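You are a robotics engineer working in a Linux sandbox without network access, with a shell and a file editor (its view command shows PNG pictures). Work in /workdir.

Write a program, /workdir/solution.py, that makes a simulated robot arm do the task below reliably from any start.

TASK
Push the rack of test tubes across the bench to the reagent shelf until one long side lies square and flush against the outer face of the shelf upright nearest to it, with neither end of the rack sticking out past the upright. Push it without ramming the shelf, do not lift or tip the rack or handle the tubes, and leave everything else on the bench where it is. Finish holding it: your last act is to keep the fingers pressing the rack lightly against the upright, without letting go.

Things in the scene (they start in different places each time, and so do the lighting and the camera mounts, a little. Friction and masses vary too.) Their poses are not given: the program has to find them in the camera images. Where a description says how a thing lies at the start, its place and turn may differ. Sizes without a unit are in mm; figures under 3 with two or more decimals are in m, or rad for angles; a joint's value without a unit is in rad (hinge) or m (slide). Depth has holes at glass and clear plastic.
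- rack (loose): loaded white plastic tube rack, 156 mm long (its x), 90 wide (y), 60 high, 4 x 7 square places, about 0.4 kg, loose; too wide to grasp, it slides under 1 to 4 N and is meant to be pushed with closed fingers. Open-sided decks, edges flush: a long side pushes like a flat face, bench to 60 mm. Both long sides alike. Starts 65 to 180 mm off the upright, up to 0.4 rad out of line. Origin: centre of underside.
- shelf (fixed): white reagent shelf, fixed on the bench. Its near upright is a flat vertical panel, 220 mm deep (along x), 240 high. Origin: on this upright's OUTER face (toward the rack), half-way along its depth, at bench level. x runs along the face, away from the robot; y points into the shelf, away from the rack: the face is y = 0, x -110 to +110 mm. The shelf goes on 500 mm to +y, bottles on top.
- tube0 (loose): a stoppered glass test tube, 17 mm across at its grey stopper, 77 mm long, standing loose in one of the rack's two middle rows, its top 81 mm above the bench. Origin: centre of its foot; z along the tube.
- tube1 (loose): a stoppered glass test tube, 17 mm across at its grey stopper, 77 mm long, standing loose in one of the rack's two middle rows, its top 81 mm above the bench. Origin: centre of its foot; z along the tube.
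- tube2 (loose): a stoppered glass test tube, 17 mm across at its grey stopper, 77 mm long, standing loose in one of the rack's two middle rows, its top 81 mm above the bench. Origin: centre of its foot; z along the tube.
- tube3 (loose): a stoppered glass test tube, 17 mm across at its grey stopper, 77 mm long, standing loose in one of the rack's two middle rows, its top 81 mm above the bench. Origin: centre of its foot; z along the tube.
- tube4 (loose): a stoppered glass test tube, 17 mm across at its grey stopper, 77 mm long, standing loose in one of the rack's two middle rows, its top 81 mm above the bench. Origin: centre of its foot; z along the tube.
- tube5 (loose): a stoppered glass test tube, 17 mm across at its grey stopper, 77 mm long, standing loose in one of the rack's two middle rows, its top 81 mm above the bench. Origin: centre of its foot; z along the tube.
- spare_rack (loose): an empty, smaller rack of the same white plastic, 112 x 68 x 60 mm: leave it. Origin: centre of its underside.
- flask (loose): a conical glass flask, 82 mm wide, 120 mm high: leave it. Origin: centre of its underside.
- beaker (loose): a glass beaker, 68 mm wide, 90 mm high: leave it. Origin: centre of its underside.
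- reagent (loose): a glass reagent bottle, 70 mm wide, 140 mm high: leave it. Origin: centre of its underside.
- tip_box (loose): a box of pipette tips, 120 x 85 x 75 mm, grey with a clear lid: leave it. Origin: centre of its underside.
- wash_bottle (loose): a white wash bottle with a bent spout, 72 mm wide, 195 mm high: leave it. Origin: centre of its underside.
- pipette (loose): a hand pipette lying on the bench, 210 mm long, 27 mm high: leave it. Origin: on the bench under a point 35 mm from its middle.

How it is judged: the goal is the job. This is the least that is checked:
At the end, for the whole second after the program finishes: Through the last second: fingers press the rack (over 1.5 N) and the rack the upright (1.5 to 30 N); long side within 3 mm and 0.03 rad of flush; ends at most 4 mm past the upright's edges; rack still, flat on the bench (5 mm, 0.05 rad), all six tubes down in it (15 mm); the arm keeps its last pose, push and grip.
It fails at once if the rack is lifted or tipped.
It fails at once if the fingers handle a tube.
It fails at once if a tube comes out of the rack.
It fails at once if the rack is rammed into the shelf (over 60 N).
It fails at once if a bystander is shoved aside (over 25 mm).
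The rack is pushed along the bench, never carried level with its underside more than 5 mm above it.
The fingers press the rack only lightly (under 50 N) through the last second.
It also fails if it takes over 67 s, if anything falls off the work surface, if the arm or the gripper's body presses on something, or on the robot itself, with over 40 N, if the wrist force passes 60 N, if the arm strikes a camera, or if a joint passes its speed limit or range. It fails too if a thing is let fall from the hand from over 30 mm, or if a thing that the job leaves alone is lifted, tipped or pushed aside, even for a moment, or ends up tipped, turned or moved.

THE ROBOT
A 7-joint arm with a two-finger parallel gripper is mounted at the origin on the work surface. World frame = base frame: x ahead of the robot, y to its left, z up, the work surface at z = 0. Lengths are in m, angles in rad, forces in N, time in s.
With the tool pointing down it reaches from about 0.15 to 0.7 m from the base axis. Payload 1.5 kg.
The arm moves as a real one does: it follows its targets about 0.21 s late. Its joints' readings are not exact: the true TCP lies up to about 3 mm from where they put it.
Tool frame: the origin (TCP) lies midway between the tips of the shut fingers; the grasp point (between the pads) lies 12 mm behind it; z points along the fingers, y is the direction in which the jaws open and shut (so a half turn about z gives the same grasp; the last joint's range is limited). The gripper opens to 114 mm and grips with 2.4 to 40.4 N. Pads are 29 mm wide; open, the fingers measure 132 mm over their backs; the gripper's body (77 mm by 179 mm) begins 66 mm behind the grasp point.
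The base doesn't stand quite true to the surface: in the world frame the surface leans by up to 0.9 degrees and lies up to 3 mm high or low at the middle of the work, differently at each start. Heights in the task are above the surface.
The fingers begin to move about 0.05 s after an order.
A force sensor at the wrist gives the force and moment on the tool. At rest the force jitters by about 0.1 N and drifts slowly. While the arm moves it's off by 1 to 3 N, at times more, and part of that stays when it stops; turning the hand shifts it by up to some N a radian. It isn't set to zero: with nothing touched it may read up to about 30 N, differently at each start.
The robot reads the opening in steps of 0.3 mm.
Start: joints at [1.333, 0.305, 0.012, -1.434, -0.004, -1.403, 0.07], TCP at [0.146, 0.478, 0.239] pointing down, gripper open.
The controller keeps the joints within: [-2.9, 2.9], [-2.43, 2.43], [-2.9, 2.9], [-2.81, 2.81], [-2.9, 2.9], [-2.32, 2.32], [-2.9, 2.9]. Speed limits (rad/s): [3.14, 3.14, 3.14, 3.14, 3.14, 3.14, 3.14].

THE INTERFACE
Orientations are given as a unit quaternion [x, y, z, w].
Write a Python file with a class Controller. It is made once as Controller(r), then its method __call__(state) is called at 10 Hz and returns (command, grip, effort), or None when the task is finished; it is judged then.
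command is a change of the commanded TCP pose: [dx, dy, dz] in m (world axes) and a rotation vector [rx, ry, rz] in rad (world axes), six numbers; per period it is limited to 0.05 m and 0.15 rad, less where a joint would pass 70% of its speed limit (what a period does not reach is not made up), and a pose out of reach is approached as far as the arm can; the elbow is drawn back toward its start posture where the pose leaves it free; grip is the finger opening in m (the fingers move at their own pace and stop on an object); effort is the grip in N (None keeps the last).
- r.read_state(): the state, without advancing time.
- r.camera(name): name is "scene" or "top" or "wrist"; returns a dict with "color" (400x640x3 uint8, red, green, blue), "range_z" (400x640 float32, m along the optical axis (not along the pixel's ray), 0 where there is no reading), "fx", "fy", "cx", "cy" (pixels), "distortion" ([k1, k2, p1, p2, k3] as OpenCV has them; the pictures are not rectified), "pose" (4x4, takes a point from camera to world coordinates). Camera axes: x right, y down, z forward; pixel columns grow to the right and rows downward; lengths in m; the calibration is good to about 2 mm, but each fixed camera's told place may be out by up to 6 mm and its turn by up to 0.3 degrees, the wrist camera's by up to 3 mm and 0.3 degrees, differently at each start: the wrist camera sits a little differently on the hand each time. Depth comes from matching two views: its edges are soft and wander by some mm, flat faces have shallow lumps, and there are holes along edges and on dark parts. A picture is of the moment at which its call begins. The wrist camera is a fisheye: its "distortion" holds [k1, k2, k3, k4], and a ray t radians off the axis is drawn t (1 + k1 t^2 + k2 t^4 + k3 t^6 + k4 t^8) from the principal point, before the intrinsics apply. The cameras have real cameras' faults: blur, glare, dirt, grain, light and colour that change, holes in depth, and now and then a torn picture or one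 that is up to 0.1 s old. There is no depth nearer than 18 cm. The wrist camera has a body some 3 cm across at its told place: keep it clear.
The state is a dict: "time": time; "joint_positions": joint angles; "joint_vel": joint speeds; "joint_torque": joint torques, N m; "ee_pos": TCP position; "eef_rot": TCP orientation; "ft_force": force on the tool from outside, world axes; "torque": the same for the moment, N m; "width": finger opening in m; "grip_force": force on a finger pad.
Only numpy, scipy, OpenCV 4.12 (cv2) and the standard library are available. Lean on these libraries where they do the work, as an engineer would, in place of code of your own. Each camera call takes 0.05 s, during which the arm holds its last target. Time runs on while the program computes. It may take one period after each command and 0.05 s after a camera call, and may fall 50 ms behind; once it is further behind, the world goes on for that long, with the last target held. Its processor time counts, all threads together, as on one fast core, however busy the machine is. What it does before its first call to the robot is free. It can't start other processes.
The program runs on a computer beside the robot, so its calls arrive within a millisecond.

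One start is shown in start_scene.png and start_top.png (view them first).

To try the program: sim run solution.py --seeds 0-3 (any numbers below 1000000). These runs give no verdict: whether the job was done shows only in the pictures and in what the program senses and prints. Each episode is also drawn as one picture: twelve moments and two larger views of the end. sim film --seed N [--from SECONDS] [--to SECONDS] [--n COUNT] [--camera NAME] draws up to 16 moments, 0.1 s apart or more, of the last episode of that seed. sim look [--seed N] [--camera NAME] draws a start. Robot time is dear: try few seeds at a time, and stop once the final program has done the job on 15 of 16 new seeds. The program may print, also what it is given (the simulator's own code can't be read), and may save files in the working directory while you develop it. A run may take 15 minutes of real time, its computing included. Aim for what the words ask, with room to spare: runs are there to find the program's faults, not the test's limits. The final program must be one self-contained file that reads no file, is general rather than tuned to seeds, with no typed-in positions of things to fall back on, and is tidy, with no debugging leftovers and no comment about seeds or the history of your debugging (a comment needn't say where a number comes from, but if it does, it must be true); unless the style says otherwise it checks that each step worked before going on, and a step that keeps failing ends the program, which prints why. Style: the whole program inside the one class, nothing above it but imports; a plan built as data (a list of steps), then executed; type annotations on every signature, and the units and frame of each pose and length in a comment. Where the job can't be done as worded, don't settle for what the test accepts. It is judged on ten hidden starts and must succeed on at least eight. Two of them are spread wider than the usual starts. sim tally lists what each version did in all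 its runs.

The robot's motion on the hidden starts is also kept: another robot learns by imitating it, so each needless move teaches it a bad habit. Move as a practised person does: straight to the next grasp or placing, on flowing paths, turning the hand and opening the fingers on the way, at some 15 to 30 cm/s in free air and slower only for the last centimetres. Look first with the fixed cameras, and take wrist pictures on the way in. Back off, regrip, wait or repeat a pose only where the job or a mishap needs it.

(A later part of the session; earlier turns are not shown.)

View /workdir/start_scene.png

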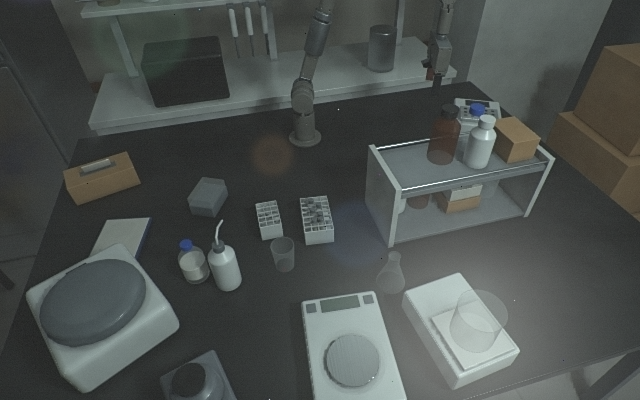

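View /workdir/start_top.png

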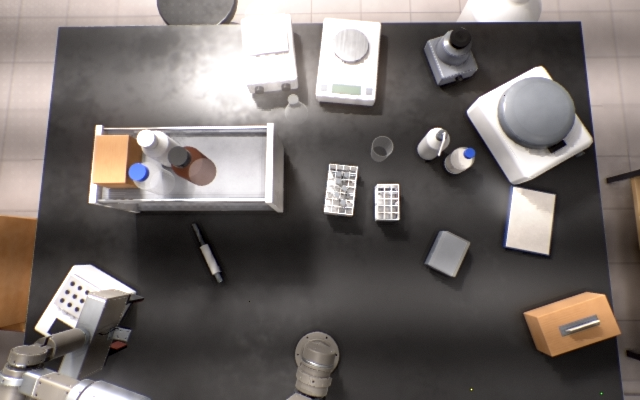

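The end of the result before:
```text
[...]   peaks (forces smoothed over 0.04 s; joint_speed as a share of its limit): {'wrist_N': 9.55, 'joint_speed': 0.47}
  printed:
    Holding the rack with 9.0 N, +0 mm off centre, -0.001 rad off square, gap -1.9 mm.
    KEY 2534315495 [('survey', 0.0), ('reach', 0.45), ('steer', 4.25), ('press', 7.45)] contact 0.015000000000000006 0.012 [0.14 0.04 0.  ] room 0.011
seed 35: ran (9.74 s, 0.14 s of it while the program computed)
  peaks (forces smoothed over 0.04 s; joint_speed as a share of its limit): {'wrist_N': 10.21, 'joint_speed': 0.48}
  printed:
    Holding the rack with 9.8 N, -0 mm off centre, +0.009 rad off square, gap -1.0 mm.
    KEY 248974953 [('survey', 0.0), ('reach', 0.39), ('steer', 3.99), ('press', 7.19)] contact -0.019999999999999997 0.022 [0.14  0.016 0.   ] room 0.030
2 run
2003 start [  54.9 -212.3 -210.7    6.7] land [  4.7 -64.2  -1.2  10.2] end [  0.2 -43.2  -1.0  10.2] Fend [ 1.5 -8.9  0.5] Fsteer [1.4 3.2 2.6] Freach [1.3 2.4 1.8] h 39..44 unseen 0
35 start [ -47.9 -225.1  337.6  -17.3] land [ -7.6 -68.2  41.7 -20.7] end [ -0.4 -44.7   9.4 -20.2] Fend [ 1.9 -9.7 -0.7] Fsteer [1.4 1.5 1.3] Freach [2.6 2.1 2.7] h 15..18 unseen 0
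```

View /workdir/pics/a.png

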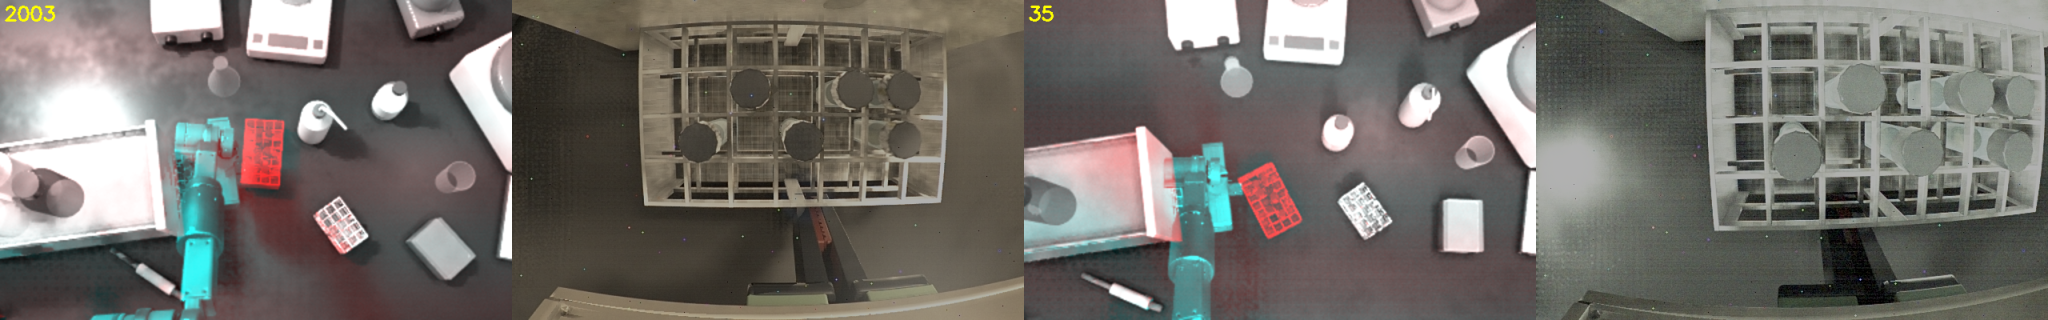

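```bash
cd /workdir && cat solution.py && cat sheet.py && md5sum solution.py
```

```bash
cd /workdir && sim tally | tail -30
```

```text
from operator import itemgetter
from typing import Any, Callable, Iterator, NamedTuple, Optional

import cv2
import numpy as np
from scipy import ndimage, optimize
from scipy.spatial.transform import Rotation, Slerp
from scipy.stats import theilslopes


class Controller:
    """Pushes the tube rack flush against the shelf upright in one steered stroke and holds it there.

    The fixed cameras find the rack, the upright and whatever is in the way. A model of sliding
    chooses where to touch the rack, the wrist camera follows it while the shut fingers steer it,
    and the wrist force sets the final press.

    Units are m, rad, N and s throughout. Frames:
      world: the robot's base frame. A "height" is measured up from the bench, not from z = 0.
      shelf: origin mid-way along the foot of the upright's face, x along the face, y into the shelf.
      rack:  origin at the centre of its underside, x along its length, y toward the upright.
      tool:  origin at the TCP, z along the fingers, y along the jaws, x toward the wrist camera.
    A "pose" is [x, y, yaw] on the bench. A "slider" is [x, y, yaw, contact]: the rack's pose in the
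    shelf frame, and the rack-frame x at which the fingers touch its rear side.
    """

    class Failure(Exception):
        """A step did not do what it was meant to."""

    class Hopeless(Failure):
        """A failure that trying again cannot mend."""

    class Step(NamedTuple):
        name: str
        act: Callable[[], Iterator[None]]   # moves the target and yields once a period
        check: Callable[[], None]           # raises Failure unless the step worked
        mend: Callable[[], Iterator[None]]  # done after a failure, before the next attempt

    # Things: m, each in its own frame.
    HALF_LENGTH, HALF_WIDTH, RACK_HEIGHT, TUBE_TOP = 0.078, 0.045, 0.060, 0.081
    HALF_FACE, SHELF_LENGTH, SHELF_HEIGHT = 0.110, 0.500, 0.240
    GLASSWARE = (([0.0, 0.090], [0.029, 0.034]),                              # beaker: heights, radii
                 ([0.0, 0.010, 0.090, 0.120], [0.041, 0.041, 0.017, 0.017]))  # flask: heights, radii

    # Hand: m, tool frame. Points on the fingers, the body's underside, its back and the camera.
    FINGER_FRONT = 0.012  # from the TCP to the edge that pushes
    FINGERS = np.array([[x, side * y, z] for x in (-0.0145, 0.0145) for side in (-1, 1)
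                        for y, z in ((0.009, 0.0), (0.012, -0.025), (0.014, -0.050))])
    BODY = np.array([[x, y, -0.078] for x in (-0.0385, 0.0385) for y in np.linspace(-0.09, 0.09, 9)])
    BACK = np.array([[-0.0385, y, z] for y in np.linspace(-0.09, 0.09, 9) for z in (-0.11, -0.14, -0.17)])
    HAND = np.vstack([FINGERS, BODY, BACK, [[0.096, -0.025, -0.15]]])

    # Postures: [lean of the hand away from the shelf (rad), height of the TCP (m), skew of the hand
    # from the rack's yaw (rad)]. The first keeps the push low and the camera off the upright; the
    # others are for starting in a tight gap. Both heights keep the tips off the rack's middle deck,
    # and only at the greater one does a forward lean keep the body well above the tubes.
    POSTURES = np.array([[lean, height, skew] for skew in (0.0, -0.2, 0.2, -0.4, 0.4, -0.6, 0.6)
                         for height, leans in ((0.016, (0.14, 0.07)), (0.040, (0.14, 0.07, 0.0, -0.08, -0.16)))
                         for lean in leans])
    STANDOFFS = (0.022, 0.016, 0.012)  # m between fingers and rack on coming down, preferred first

    # Sliding model.
    GYRATION = 0.067       # m: mean lever of the bench's friction about the rack's centre
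    FINGER_FRICTION = 0.5  # fingers on rack
    TURN_LENGTH = 0.025    # m of travel in which a heading error is taken out
    HEADINGS = np.linspace(-0.5, 0.5, 21)      # rad, shelf frame: yaws that the rack may be steered to
    CONTACTS = np.linspace(-0.055, 0.055, 23)  # m, rack frame: where the fingers may be set down

    # Motion.
    PERIOD, SHUTTER, LAG = 0.1, 0.05, 0.21                    # s
    AIR_SPEED, PUSH_SPEED, LANDING_SPEED = 0.28, 0.08, 0.025  # m/s
    ACCELERATION = 0.5   # m/s^2
    JOINT_SPEED = 1.3    # rad/s of any joint above which the reach slows
    MAX_TWIST = 0.85     # rad of the hand's yaw beyond its bearing from the base: the last joint's range
    LANDING_GAP = 0.006  # m from the upright at which steering ends
    PRESS = 8.0          # N on top of the force that it takes to slide the rack
    GRIP = 20.0          # N
    STIFFNESS, VERTICAL_STIFFNESS = 900.0, 3000.0  # N/m of the arm at the TCP

    CELL, MAP_CELLS = 0.005, (112, 112, 46)  # the clearance map: m a cell; cells along x, y and height
    TRIES = 3                                # attempts at a step

    def __init__(self, r: Any) -> None:
        self.robot = r
        self.state: dict = {}
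        self.rays: dict = {}                    # for each camera, the ray of each pixel
        self.target = np.zeros(3)               # commanded TCP position, m, world
        self.turn = Rotation.identity()         # commanded TCP orientation, world
        self.trail: list = []                   # past targets: [time (s), x, y, z (m, world)]

        self.bench = np.zeros(3)                # the bench's z is bench . [x, y, 1], m, world
        self.rack = np.zeros(3)                 # pose before the stroke, world
        self.shelf = np.zeros(3)                # pose, world
        self.map_corner = np.zeros(2)           # [x, y] of the clearance map's first cell, m, world
        self.clearance = np.zeros(self.MAP_CELLS)  # m to the nearest bystander
        self.sightings: list = []               # from the wrist: [rack pose, bench z (m)], world

        self.contact = 0.0                      # m, rack frame
        self.standoff = self.STANDOFFS[0]       # m
        self.posture = self.POSTURES[0]
        self.hand_room = 0.0                    # m round the hand where it comes down
        self.path = np.zeros((0, 3))            # TCP points of the reach, m, world
        self.path_room = 0.0                    # m round the hand at the path's tightest place
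        self.progress = 0.0                     # m along the path
        self.correction = np.zeros(3)           # m, world: added to the path
        self.swing: Optional[Slerp] = None      # TCP orientation (world) during the reach

        self.slider = np.zeros(4)               # now
        self.ahead = np.zeros(4)                # once the arm has caught up with its target
        self.finger_was = np.zeros(2)           # m, shelf frame: the fingers at the last picture
        self.unseen = 0                         # wrist pictures in a row without the rack
        self.free_force = np.zeros(3)           # N, world: the reading with nothing touched
        self.slide_force = 0.0                  # N that it takes to slide the rack

        self.plan = [
            self.Step("survey", self.survey, self.check_room, self.settle),
            self.Step("reach", self.reach, self.check_behind, self.settle),
            self.Step("steer", self.steer, self.check_landed, self.replace_fingers),
            self.Step("press", self.press, self.check_held, self.ease_off),
        ]
        self.program = self.execute(self.plan)

    def __call__(self, state: dict) -> Optional[tuple]:
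        self.state = state
        if not self.trail:
            self.target, self.turn = np.array(state["ee_pos"]), Rotation.from_quat(state["eef_rot"])
            self.trail.append([state["time"], *self.target])
        position, turn = self.target, self.turn
        try:
            next(self.program)
        except StopIteration:
            return None
        now = self.robot.read_state()["time"]
        self.trail += [[now, *position], [now + self.PERIOD, *self.target]]
        return np.r_[self.target - position, (self.turn * turn.inv()).as_rotvec()], 0.0, self.GRIP

    def execute(self, plan: list) -> Iterator[None]:
        """Runs the steps in order and checks each; ends on one that keeps failing."""
        for step in plan:
            for attempt in range(1, self.TRIES + 1):
                try:
                    if attempt > 1:
                        yield from step.mend()
                    yield from step.act()
                    step.check()
                    break
                except self.Failure as why:
                    print(f"Step '{step.name}', attempt {attempt}: {why}.")
                    if attempt == self.TRIES or isinstance(why, self.Hopeless):
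                        print("Stopped: the job is not done.")
                        return
        print(f"Holding the rack with {self.push_force():.1f} N, {1e3 * self.slider[0]:+.0f} mm off centre, "
              f"{self.slider[2]:+.3f} rad off square, gap {1e3 * self.gap(self.slider):+.1f} mm.")

    def require(self, condition: Any, why: str, failure: type = Failure) -> None:
        """Fails the running step, with a reason, unless the condition holds."""
        if not condition:
            raise failure(why)

    # ---------------------------------------------------------------- the steps

    def survey(self) -> Iterator[None]:
        """Finds rack, upright and bystanders with the fixed cameras, and plans the reach and the stroke."""
        top, scene = self.look("top", 3), self.look("scene", 2)
        self.bench = top["bench"]
        self.rack = self.find_rack(top)
        self.shelf, scene_shift = self.find_shelf(top, scene)
        self.rack[2] -= np.pi * round((self.rack[2] - self.shelf[2]) / np.pi)  # its long sides are alike
        self.map_bystanders(top, scene, scene_shift)
        self.choose_stroke()
        self.swing = Slerp([0, 1], Rotation.concatenate([self.turn, self.hand_turn(self.rack[2], self.posture)]))
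        self.choose_path()
        yield from ()

    def check_room(self) -> None:
        self.require(self.hand_room > 0, "there is no room for the hand behind the rack")
        self.require(self.path_room > 0, "there is no clear way to the rack")

    def settle(self) -> Iterator[None]:
        """Lets the arm come to rest."""
        for _ in range(4):
            yield

    def reach(self) -> Iterator[None]:
        """One arc round the shelf and down behind the rack, corrected by wrist pictures on the way."""
        along, speed = self.lengths(self.path), 0.0
        while (left := along[-1] - self.progress) > 0.015:
            dt = self.PERIOD
            if left < 0.22 and len(self.sightings) < 4:
                dt += self.SHUTTER
                self.sight_rack()
            self.require(self.sightings or left > 0.1, "the wrist camera does not see the rack")
            strain = max(abs(np.array(self.state["joint_vel"])).max() / self.JOINT_SPEED, 1.0)
            speed = min(self.AIR_SPEED / strain, speed + self.ACCELERATION * dt, 0.04 + 1.7 * left)
            self.progress += speed * dt
            self.correction += 0.6 * (self.start_point() - self.path[-1] - self.correction)
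            self.target = np.array([np.interp(self.progress, along, axis) for axis in self.path.T]) + self.correction
            self.turn = self.reach_turn(self.progress / along[-1])
            self.free_force = np.array(self.state["ft_force"])
            yield

    def check_behind(self) -> None:
        self.require(self.state["width"] < 0.003, "the fingers did not shut")
        self.require(np.linalg.norm(self.expected() - self.target) < 0.02, "the hand did not get behind the rack")

    def steer(self) -> Iterator[None]:
        """Pushes the rack up to the upright, choosing its heading afresh from every wrist picture."""
        dt, speed, relaxed = self.PERIOD + self.SHUTTER, 0.01, 0.0
        first_posture, heading, forces = self.posture, None, []
        self.slider = np.r_[self.relative(self.rack, self.shelf), self.contact]
        self.finger_was, self.unseen = self.finger(), 0
        for _ in range(60):
            loose = self.track()
            ahead, gap = self.ahead, self.gap(self.ahead)
            forces.append(self.push_force())
            if gap < self.LANDING_GAP or (gap < 0.02 and forces[-1] > self.PRESS):
                self.slide_force = float(np.clip(np.median(forces[-7:]), 0.5, 5.0))
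                return
            self.require(forces[-1] < 1.5 * self.PRESS, "the rack is blocked")
            self.require(abs(ahead[3]) < self.HALF_LENGTH - 0.012, "the fingers slid to the end of the rack")

            costs = self.rate(np.tile(ahead, (len(self.HEADINGS), 1)), self.HEADINGS, self.posture, 0)
            if heading is not None:
                costs += ((self.HEADINGS - heading) / 0.3) ** 2
            heading = self.HEADINGS[np.argmin(costs)]

            speed = min(self.PUSH_SPEED, speed + 0.15 * dt, self.LANDING_SPEED + 2 * (gap - self.LANDING_GAP))
            free = np.clip(loose, 0, speed * dt)  # m of this move before the fingers touch
            move = self.steering(ahead, heading)  # m, rack frame
            move *= (speed * dt - free) / np.linalg.norm(move)
            yaw = self.slide(ahead, move)[2]
            move += [np.clip(self.contact - ahead[3], -0.3 * free, 0.3 * free), free]

            # Lean and skew relax as the hand gets clear; the height stays, so that the tips cannot catch on a deck.
            share = relaxed + speed * dt / 0.07
            posture = first_posture + self.ease(share) * (self.POSTURES[0] - first_posture) * [1, 0, 1]
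            hand = self.behind_rack(self.HAND, posture, max(loose, 0))
            room = self.room(self.place(hand[:, :2] + [ahead[3], 0], self.in_world(ahead)), hand[:, 2])
            if room.min() > 0.025 or gap < 0.06:
                relaxed, self.posture = share, posture
            height = self.expected()[2] - self.bench_z(self.target, self.bench)
            self.drive(self.spin(move, ahead[2]), 0.5 * (self.posture[1] - height), yaw)
            yield
        raise self.Failure("the rack does not get to the upright")

    def check_landed(self) -> None:
        corner = self.flush(self.ahead)[0] + np.sign(self.ahead[2]) * self.HALF_LENGTH  # m, shelf frame
        self.require(abs(corner) < self.HALF_FACE + 0.01, "the rack's leading corner misses the upright", self.Hopeless)

    def replace_fingers(self) -> Iterator[None]:
        """Draws the fingers back and takes them to the contact that suits what is left of the stroke."""
        yield from self.glide(self.spin(np.array([0.0, -0.015]), self.ahead[2]), self.ahead[2])
        yield from self.settle()
        self.track()
        self.rack = self.in_world(self.slider)
        self.contact = self.CONTACTS[np.argmin(self.rate_contacts(self.slider[:3]))]
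        self.free_force = np.array(self.state["ft_force"])
        yield from self.glide(self.spin(np.array([self.contact - self.slider[3], 0.0]), self.slider[2]), self.slider[2])

    def press(self) -> Iterator[None]:
        """Swings the rack flush about its leading corner and leans on it until the force is light and steady."""
        wanted = self.slide_force + self.PRESS
< truncated lines 263-548 >
...   self.shelf[:2] += sighting[:2] - self.rack[:2]
        self.map_corner += sighting[:2] - self.rack[:2]
        self.rack = sighting[:3]
        self.bench[2] += sighting[3] - self.bench_z(self.rack, self.bench)

    def track(self) -> float:
        """Updates the sliders from a wrist picture, or from the sliding model if the picture is no good.

        Returns how far (m) the fingers will be short of the rack once the arm has caught up.
        """
        finger = self.finger()
        self.slider, _ = self.follow(self.slider, self.finger_was, finger)
        seen = self.fit_rack(self.look("wrist"), self.in_world(self.slider), 0.015 + 0.004 * self.unseen)
        self.finger_was, self.unseen = finger, self.unseen + 1 if seen is None else 0
        if seen is not None:
            self.slider[:3] = self.relative(seen, self.shelf)
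        self.slider[3] = self.spin(finger - self.slider[:2], -self.slider[2])[0]
        self.ahead, loose = self.follow(self.slider, finger, finger + self.spin(self.pending()[:2], -self.shelf[2]))
        self.require(self.unseen < 6, "the wrist camera lost the rack")
        return loose

    def find_rack(self, top: dict) -> np.ndarray:
        """The pose (world) of the blob that is most like the loaded rack in size and height."""
        points, eye = top["points"], top["eye"]
        raised = points[..., 2] > 0.012
        blobs = cv2.morphologyEx(raised.astype(np.uint8), cv2.MORPH_CLOSE, np.ones((5, 5)))
        _, labels, stats, _ = cv2.connectedComponentsWithStats(cv2.morphologyEx(blobs, cv2.MORPH_OPEN, np.ones((3, 3))))
        soft_size = 2 * np.array([self.HALF_WIDTH, self.HALF_LENGTH]) + 0.012  # m, with the depth's soft edges
        options = []
        for label in np.flatnonzero((stats[:, cv2.CC_STAT_AREA] > 400) & (stats[:, cv2.CC_STAT_AREA] < 5000)):
            blob = points[(labels == label) & raised]
            deck = eye[:2] + (blob[:, :2] - eye[:2]) * (eye[2] - self.RACK_HEIGHT) / (eye[2] - blob[:, 2:])
            centre, size, angle = cv2.minAreaRect(deck.astype(np.float32))
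            misfit = abs(np.sort(size) - soft_size).sum() + abs(np.percentile(blob[:, 2], 98) - self.TUBE_TOP)
            options.append((misfit, np.r_[centre, np.radians(angle + 90 * (size[0] < size[1]))]))
        for misfit, guess in sorted(options, key=itemgetter(0)):
            pose = self.fit_rack(top, guess, 0.025) if misfit < 0.06 else None
            if pose is not None:
                return pose
        raise self.Failure("the rack is not to be seen")

    def silhouette(self, pose: np.ndarray, eye: np.ndarray) -> tuple:
        """The rack's outline cast on the bench from the eye: corners, sides and outward normals (m, world)."""
        foot = self.place(np.array([[-1, -1], [1, -1], [1, 1], [-1, 1]]) * [self.HALF_LENGTH, self.HALF_WIDTH], pose)
        corners = np.vstack([foot, eye[:2] + (foot - eye[:2]) * eye[2] / (eye[2] - self.RACK_HEIGHT)])
        corners = corners[cv2.convexHull(corners.astype(np.float32), returnPoints=False).ravel()]
        sides = np.roll(corners, -1, axis=0) - corners
        return corners, sides, sides[:, ::-1] * [1, -1] / np.linalg.norm(sides, axis=1, keepdims=True)

    def fit_rack(self, view: dict, guess: np.ndarray, search: float) -> Optional[np.ndarray]:
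        """The rack's pose (world) from its silhouette within a search distance (m) of a guess; None if unsure.

        The silhouette is whatever is not bare bench, so it also holds where the rack is too near for depth.
        """
        eye = view["eye"]
        pixel = eye[2] / view["fx"]  # m on the bench
        tolerance = 0.0012 + pixel   # m
        bare = cv2.medianBlur((view["points"][..., 2] < 0.004 + 2.5 * pixel).astype(np.uint8), 5)

        def residuals(fit: np.ndarray, edge: np.ndarray) -> np.ndarray:
            corners, _, normals = self.silhouette(fit[:3], eye)
            beyond = (edge @ normals.T - (corners * normals).sum(1)).max(1)
            return np.r_[beyond - fit[3], 2 * (fit[3] - pixel)]

        fit = np.r_[guess, pixel]  # the pose, and the m by which soft edges fatten the silhouette
        for span in (search, search / 2, 4 * tolerance):
            corners, sides, normals = self.silhouette(fit[:3], eye)
            counts = (np.linalg.norm(sides, axis=1) / 0.005).astype(int)
            side = np.repeat(np.arange(len(sides)), counts)
            share = np.concatenate([(np.arange(count) + 0.5) / max(count, 1) for count in counts])
            inward = (np.linspace(span, -span, 61) + fit[3])[:, None] * normals[side, None]
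            probes = (corners[side] + share[:, None] * sides[side])[:, None] + inward
            first = np.argmin(self.sample(view, bare, probes, 0.0)[0], axis=1)
            found = first > 2
            edge = probes[found, first[found]]
            if len(edge) < 30:
                return None
            fit = optimize.least_squares(residuals, fit, args=(edge,), loss="cauchy", f_scale=max(tolerance, span / 8),
                                         x_scale=[1, 1, 10, 1], max_nfev=8).x
        good = abs(residuals(fit, edge)[:-1]) < 1.5 * tolerance
        at_end = abs(self.spin(normals[side[found]], -fit[2])[:, 0]) > 0.7
        pinned = (good & at_end).sum() >= 10 and (good & ~at_end).sum() >= 15
        return fit[:3] if pinned and good.mean() > 0.6 and abs(fit[3] - pixel) < 2 * tolerance else None

    def find_shelf(self, top: dict, scene: dict) -> tuple:
        """The shelf's pose (world) as the top camera has it, and the scene camera's offset from that ([x, y], m)."""
        points = top["points"].reshape(-1, 3)
        level = points[abs(points[:, 2] - self.SHELF_HEIGHT + 0.015) < 0.03, :2]
        counts, edges, _ = np.histogram2d(*level.T, bins=400, range=[[-1, 1], [-1, 1]])
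        cells = ((edges[1:] + edges[:-1]) / 2).astype(np.float32)  # m, world
        tops = cv2.morphologyEx((counts > 0).astype(np.uint8), cv2.MORPH_OPEN, np.ones((3, 3)))
        _, labels, stats, _ = cv2.connectedComponentsWithStats(tops)
        ends = []
        for label in 1 + np.flatnonzero(stats[1:, cv2.CC_STAT_AREA] > 600):
            box = cv2.boxPoints(cv2.minAreaRect(cells[np.argwhere(labels == label)])).astype(float)
            for a, b in zip(box, np.roll(box, 1, axis=0)):
                inward = box.mean(0) - (a + b) / 2
                if abs(np.linalg.norm(a - b) - 2 * self.HALF_FACE) < 0.025:
                    end = np.r_[(a + b) / 2, np.arctan2(-inward[0], inward[1])]  # pose, world
                    ends.append((np.linalg.norm(end[:2] - self.rack[:2]), end))
        for _, end in sorted(ends, key=itemgetter(0)):
            above, aside = self.fit_face(top, end), self.fit_face(scene, end)
            if above is not None:
                scene_shift = np.zeros(2) if aside is None else aside[:2] - above[:2]
                return np.r_[above[:2], self.shelf_yaw(level, above)], scene_shift
        raise self.Failure("the shelf's upright is not to be seen")

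    def shelf_yaw(self, level: np.ndarray, guess: np.ndarray) -> float:
        """The shelf's yaw (world) from its two long edges, among the points (m, world) level with its top."""
        x, y = self.spin(level - guess[:2], -guess[2]).T
        strips, slopes = np.floor(y / 0.01).astype(int), []
        for side in (-1, 1):
            near = (abs(side * x - self.HALF_FACE + 0.01) < 0.03) & (y > 0) & (y < self.SHELF_LENGTH)
            seen = np.unique(strips[near])
            if len(seen) > 20:
                slopes.append(theilslopes(side * ndimage.maximum(side * x[near], strips[near], seen), 0.01 * seen)[0])
        return guess[2] - np.mean(slopes) if slopes else guess[2]

    def fit_face(self, view: dict, guess: np.ndarray) -> Optional[np.ndarray]:
        """The shelf's pose (world) from the points on the upright's face near a guess; None if there is none."""
        points = view["points"].reshape(-1, 3)
        points, pose = points[(points[:, 2] > 0.03) & (points[:, 2] < self.SHELF_HEIGHT - 0.04), :2], guess
        for band in (0.03, 0.012, 0.006, 0.006):
            x, y = self.spin(points - pose[:2], -pose[2]).T
            face = (abs(x) < self.HALF_FACE + 0.03) & (abs(y) < band)
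            inner = face & (abs(x) < self.HALF_FACE - 0.02)
            if inner.sum() < 100:
                return None
            slope, offset = np.polyfit(x[inner], y[inner], 1)
            near, far = np.percentile(x[face], [2, 98])
            pose = np.r_[self.place(np.array([(near + far) / 2, offset]), pose), pose[2] + np.arctan(slope)]
        return pose if abs(far - near - 2 * self.HALF_FACE) < 0.035 else None

    def map_bystanders(self, top: dict, scene: dict, scene_shift: np.ndarray) -> None:
        """Builds the clearance map round the rack; scene_shift is the scene camera's offset ([x, y], m, world).

        Glass gives no depth, so a place counts as taken unless one of the cameras has seen through it.
        """
        self.map_corner = self.rack[:2] - self.CELL * np.array(self.MAP_CELLS[:2]) / 2
        xy = (self.map_corner + self.CELL * np.moveaxis(np.indices(self.MAP_CELLS[:2]), 0, -1)).astype(np.float32)
        heights = self.CELL * np.arange(self.MAP_CELLS[2], dtype=np.float32)
        holes = ndimage.binary_fill_holes(top["range_z"] == 0) & ~(top["points"][..., 2] > 0.03)
        disc = cv2.getStructuringElement(cv2.MORPH_ELLIPSE, (13, 13))
        holes = cv2.morphologyEx(holes.astype(np.uint8), cv2.MORPH_OPEN, disc)  # glass, and bench seen through it
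        above, depth = self.sample(top, cv2.medianBlur(top["range_z"], 5) * (1 - holes), xy[:, :, None], heights)
        taken = (above < depth + 0.004) & (heights > 0.012)
        shifted = xy + scene_shift.astype(np.float32)
        aside, depth = self.sample(scene, cv2.medianBlur(scene["range_z"], 5), shifted[:, :, None], heights)
        taken &= aside < depth + 0.004

        # Two views overstate what is all glass, so such a vessel is replaced by its known shape.
        levels = range(4, 18, 2)
        glass = (taken & (above == 0)).astype(np.uint8)
        radii = self.CELL * (np.dstack([cv2.distanceTransform(glass[..., i], cv2.DIST_L2, 5) for i in levels]) - 0.5)
        ruled_out = ndimage.maximum_filter((taken & (above > 0) & (heights > 0.11)).any(2), 9)  # under a solid cap
        vessels, eye = np.zeros_like(taken), top["eye"]
        for profile in self.GLASSWARE:
            misfit = np.where(ruled_out, np.inf, abs(radii - np.interp(heights[levels], *profile)).mean(2))
            if misfit.min() < 0.006:
                here = np.linalg.norm(xy - xy[np.unravel_index(misfit.argmin(), misfit.shape)], axis=2) < 0.04
                axis = xy[here & (misfit < misfit.min() + 0.001)].mean(0)
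                ruled_out |= here
                sight_line = eye[:2] + (axis - eye[:2]) * (eye[2] - heights[:, None]) / (eye[2] - profile[0][-1] / 2)
                x, y = (xy[..., i, None] - sight_line[:, i].astype(np.float32) for i in (0, 1))
                taken &= (above > 0) | (x * x + y * y > 0.06 ** 2)
                vessels |= np.linalg.norm(xy - axis, axis=2)[..., None] < np.interp(heights - 0.001, *profile, right=0)

        # Low things are taken from the top camera alone, as high as a rack: shadows would pass for them.
        skyline = ndimage.grey_opening((taken * heights * (heights > self.RACK_HEIGHT)).max(2), 2)
        low = ((top["points"][..., 2] > 0.012) & (top["points"][..., 2] < self.TUBE_TOP)).astype(np.uint8)
        low = cv2.morphologyEx(cv2.medianBlur(low, 5), cv2.MORPH_OPEN, np.ones((5, 5)))
        skyline = np.maximum(skyline, self.RACK_HEIGHT * self.sample(top, low, xy, 0.045)[0])
        skyline[(self.off_rack(xy) < 0.02) | (self.off_shelf(xy) < 0.025)] = 0
        solid = (heights < skyline[..., None]) | vessels
        inside, outside = ndimage.distance_transform_cdt(solid), ndimage.distance_transform_edt(~solid)
        self.clearance = self.CELL * np.where(solid, 0.5 - inside, outside - 0.5)

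    # ---------------------------------------------------------------- plane geometry

    @staticmethod
    def spin(xy: np.ndarray, angle: Any) -> np.ndarray:
        """Vectors [x, y] turned by an angle (rad)."""
        cos, sin = np.cos(angle), np.sin(angle)
        return np.stack([cos * xy[..., 0] - sin * xy[..., 1], sin * xy[..., 0] + cos * xy[..., 1]], -1)

    def place(self, xy: np.ndarray, pose: np.ndarray) -> np.ndarray:
        """Points (m) of a pose's own frame, in the frame that the pose is given in."""
        return pose[..., :2] + self.spin(xy, pose[..., 2])

    def relative(self, pose: np.ndarray, frame: np.ndarray) -> np.ndarray:
        """A pose (world) in the frame of another pose (world)."""
        return np.r_[self.spin(pose[:2] - frame[:2], -frame[2]), pose[2] - frame[2]]

    def off_rack(self, xy: np.ndarray) -> np.ndarray:
        """Distance (m, negative inside) of points (m, world) from the rack's footprint before the stroke."""
        return self.off_box(self.spin(xy - self.rack[:2], -self.rack[2]), [self.HALF_LENGTH, self.HALF_WIDTH])

    def off_shelf(self, xy: np.ndarray) -> np.ndarray:
        """Distance (m, negative inside) of points (m, world) from the shelf's footprint."""
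        half = self.SHELF_LENGTH / 2
        return self.off_box(self.spin(xy - self.shelf[:2], -self.shelf[2]) - [0, half], [self.HALF_FACE, half])

    @staticmethod
    def off_box(xy: np.ndarray, half: list) -> np.ndarray:
        """Distance (m, negative inside) of points (m) from a rectangle about their origin with these half sides (m)."""
        beyond = abs(xy) - half
        return np.linalg.norm(np.maximum(beyond, 0), axis=-1) + np.minimum(beyond.max(-1), 0)

    @staticmethod
    def bench_z(points: np.ndarray, bench: np.ndarray) -> np.ndarray:
        """The bench's z (m, world) under points (m, world)."""
        return bench[0] * points[..., 0] + bench[1] * points[..., 1] + bench[2]

    @staticmethod
    def lengths(path: np.ndarray) -> np.ndarray:
        """Distance (m) along a path to each of its points."""
        return np.r_[0, np.cumsum(np.linalg.norm(np.diff(path, axis=0), axis=1))]

    @staticmethod
    def ease(share: Any) -> np.ndarray:
        """Rises smoothly from 0 to 1 as its argument does."""
        share = np.clip(share, 0, 1)
        return share * share * (3 - 2 * share)
import sys,glob,cv2,numpy as np
ims=[]
for s in sys.argv[1:]:
    im=cv2.imread(sorted(glob.glob(f'pics/film_*_{s}.png'))[-1])
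    a,b=im[0:225,0:300],im[450:675,900:1200]
    g=lambda x:cv2.cvtColor(x,cv2.COLOR_BGR2GRAY)
    ov=cv2.resize(np.dstack([g(b),g(b),g(a)])[50:200,40:240],(600,450),interpolation=cv2.INTER_CUBIC)
    t=cv2.resize(np.hstack([im[675:1125,:600],ov]),None,fx=.85,fy=.85,interpolation=cv2.INTER_AREA); cv2.putText(t,s,(5,45),0,.8,(0,255,255),2); ims.append(t)
cv2.imwrite('pics/a.png',np.vstack([np.hstack(ims[i:i+2]) for i in range(0,len(ims),2)]))
191a13fc0c2b4a4824c29507b9d69592  solution.py
```

```text
versions 1-3: 44 runs
version 4, dbg.py: 2 runs, on seeds 6,30; peak wrist force 14 N, highest fall 0 mm, largest shift of a thing to be left alone 0 mm
version 5, dbg.py: 3 runs, on seeds 6,20,31; peak wrist force 10 N, highest fall 0 mm, largest shift of a thing to be left alone 0 mm
version 6, dbg.py: 6 runs, on seeds 0,2,9,11,16,27; peak wrist force 14 N, highest fall 0 mm, largest shift of a thing to be left alone 0 mm
version 7, dbg.py: 2 runs, on seeds 16,20; peak wrist force 10 N, highest fall 0 mm, largest shift of a thing to be left alone 0 mm
version 8, dbg.py: 2 runs, on seeds 28,30; peak wrist force 11 N, highest fall 0 mm, largest shift of a thing to be left alone 0 mm
version 9, solution.py: 16 runs, on seeds 1000-1015; peak wrist force 12 N, highest fall 0 mm, largest shift of a thing to be left alone 0 mm
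version 10, dbg.py: 2 runs, on seeds 1008,1011; peak wrist force 13 N, highest fall 0 mm, largest shift of a thing to be left alone 0 mm
version 11, dbg.py: 3 runs, on seeds 20,1008,1011; peak wrist force 10 N, highest fall 0 mm, largest shift of a thing to be left alone 0 mm
version 12, solution.py: 8 runs, on seeds 2000-2007; peak wrist force 12 N, highest fall 0 mm, largest shift of a thing to be left alone 0 mm
version 13, dbg.py: 1 runs, on seeds 2001; peak wrist force 9 N, highest fall 0 mm, largest shift of a thing to be left alone 0 mm
version 14, dbg.py: 3 runs, on seeds 20,2001,2003; peak wrist force 16 N, highest fall 0 mm, largest shift of a thing to be left alone 0 mm
version 15, dbg.py: 2 runs, on seeds 35,2003; peak wrist force 10 N, highest fall 0 mm, largest shift of a thing to be left alone 0 mm
The program as it stands hasn't run.
```

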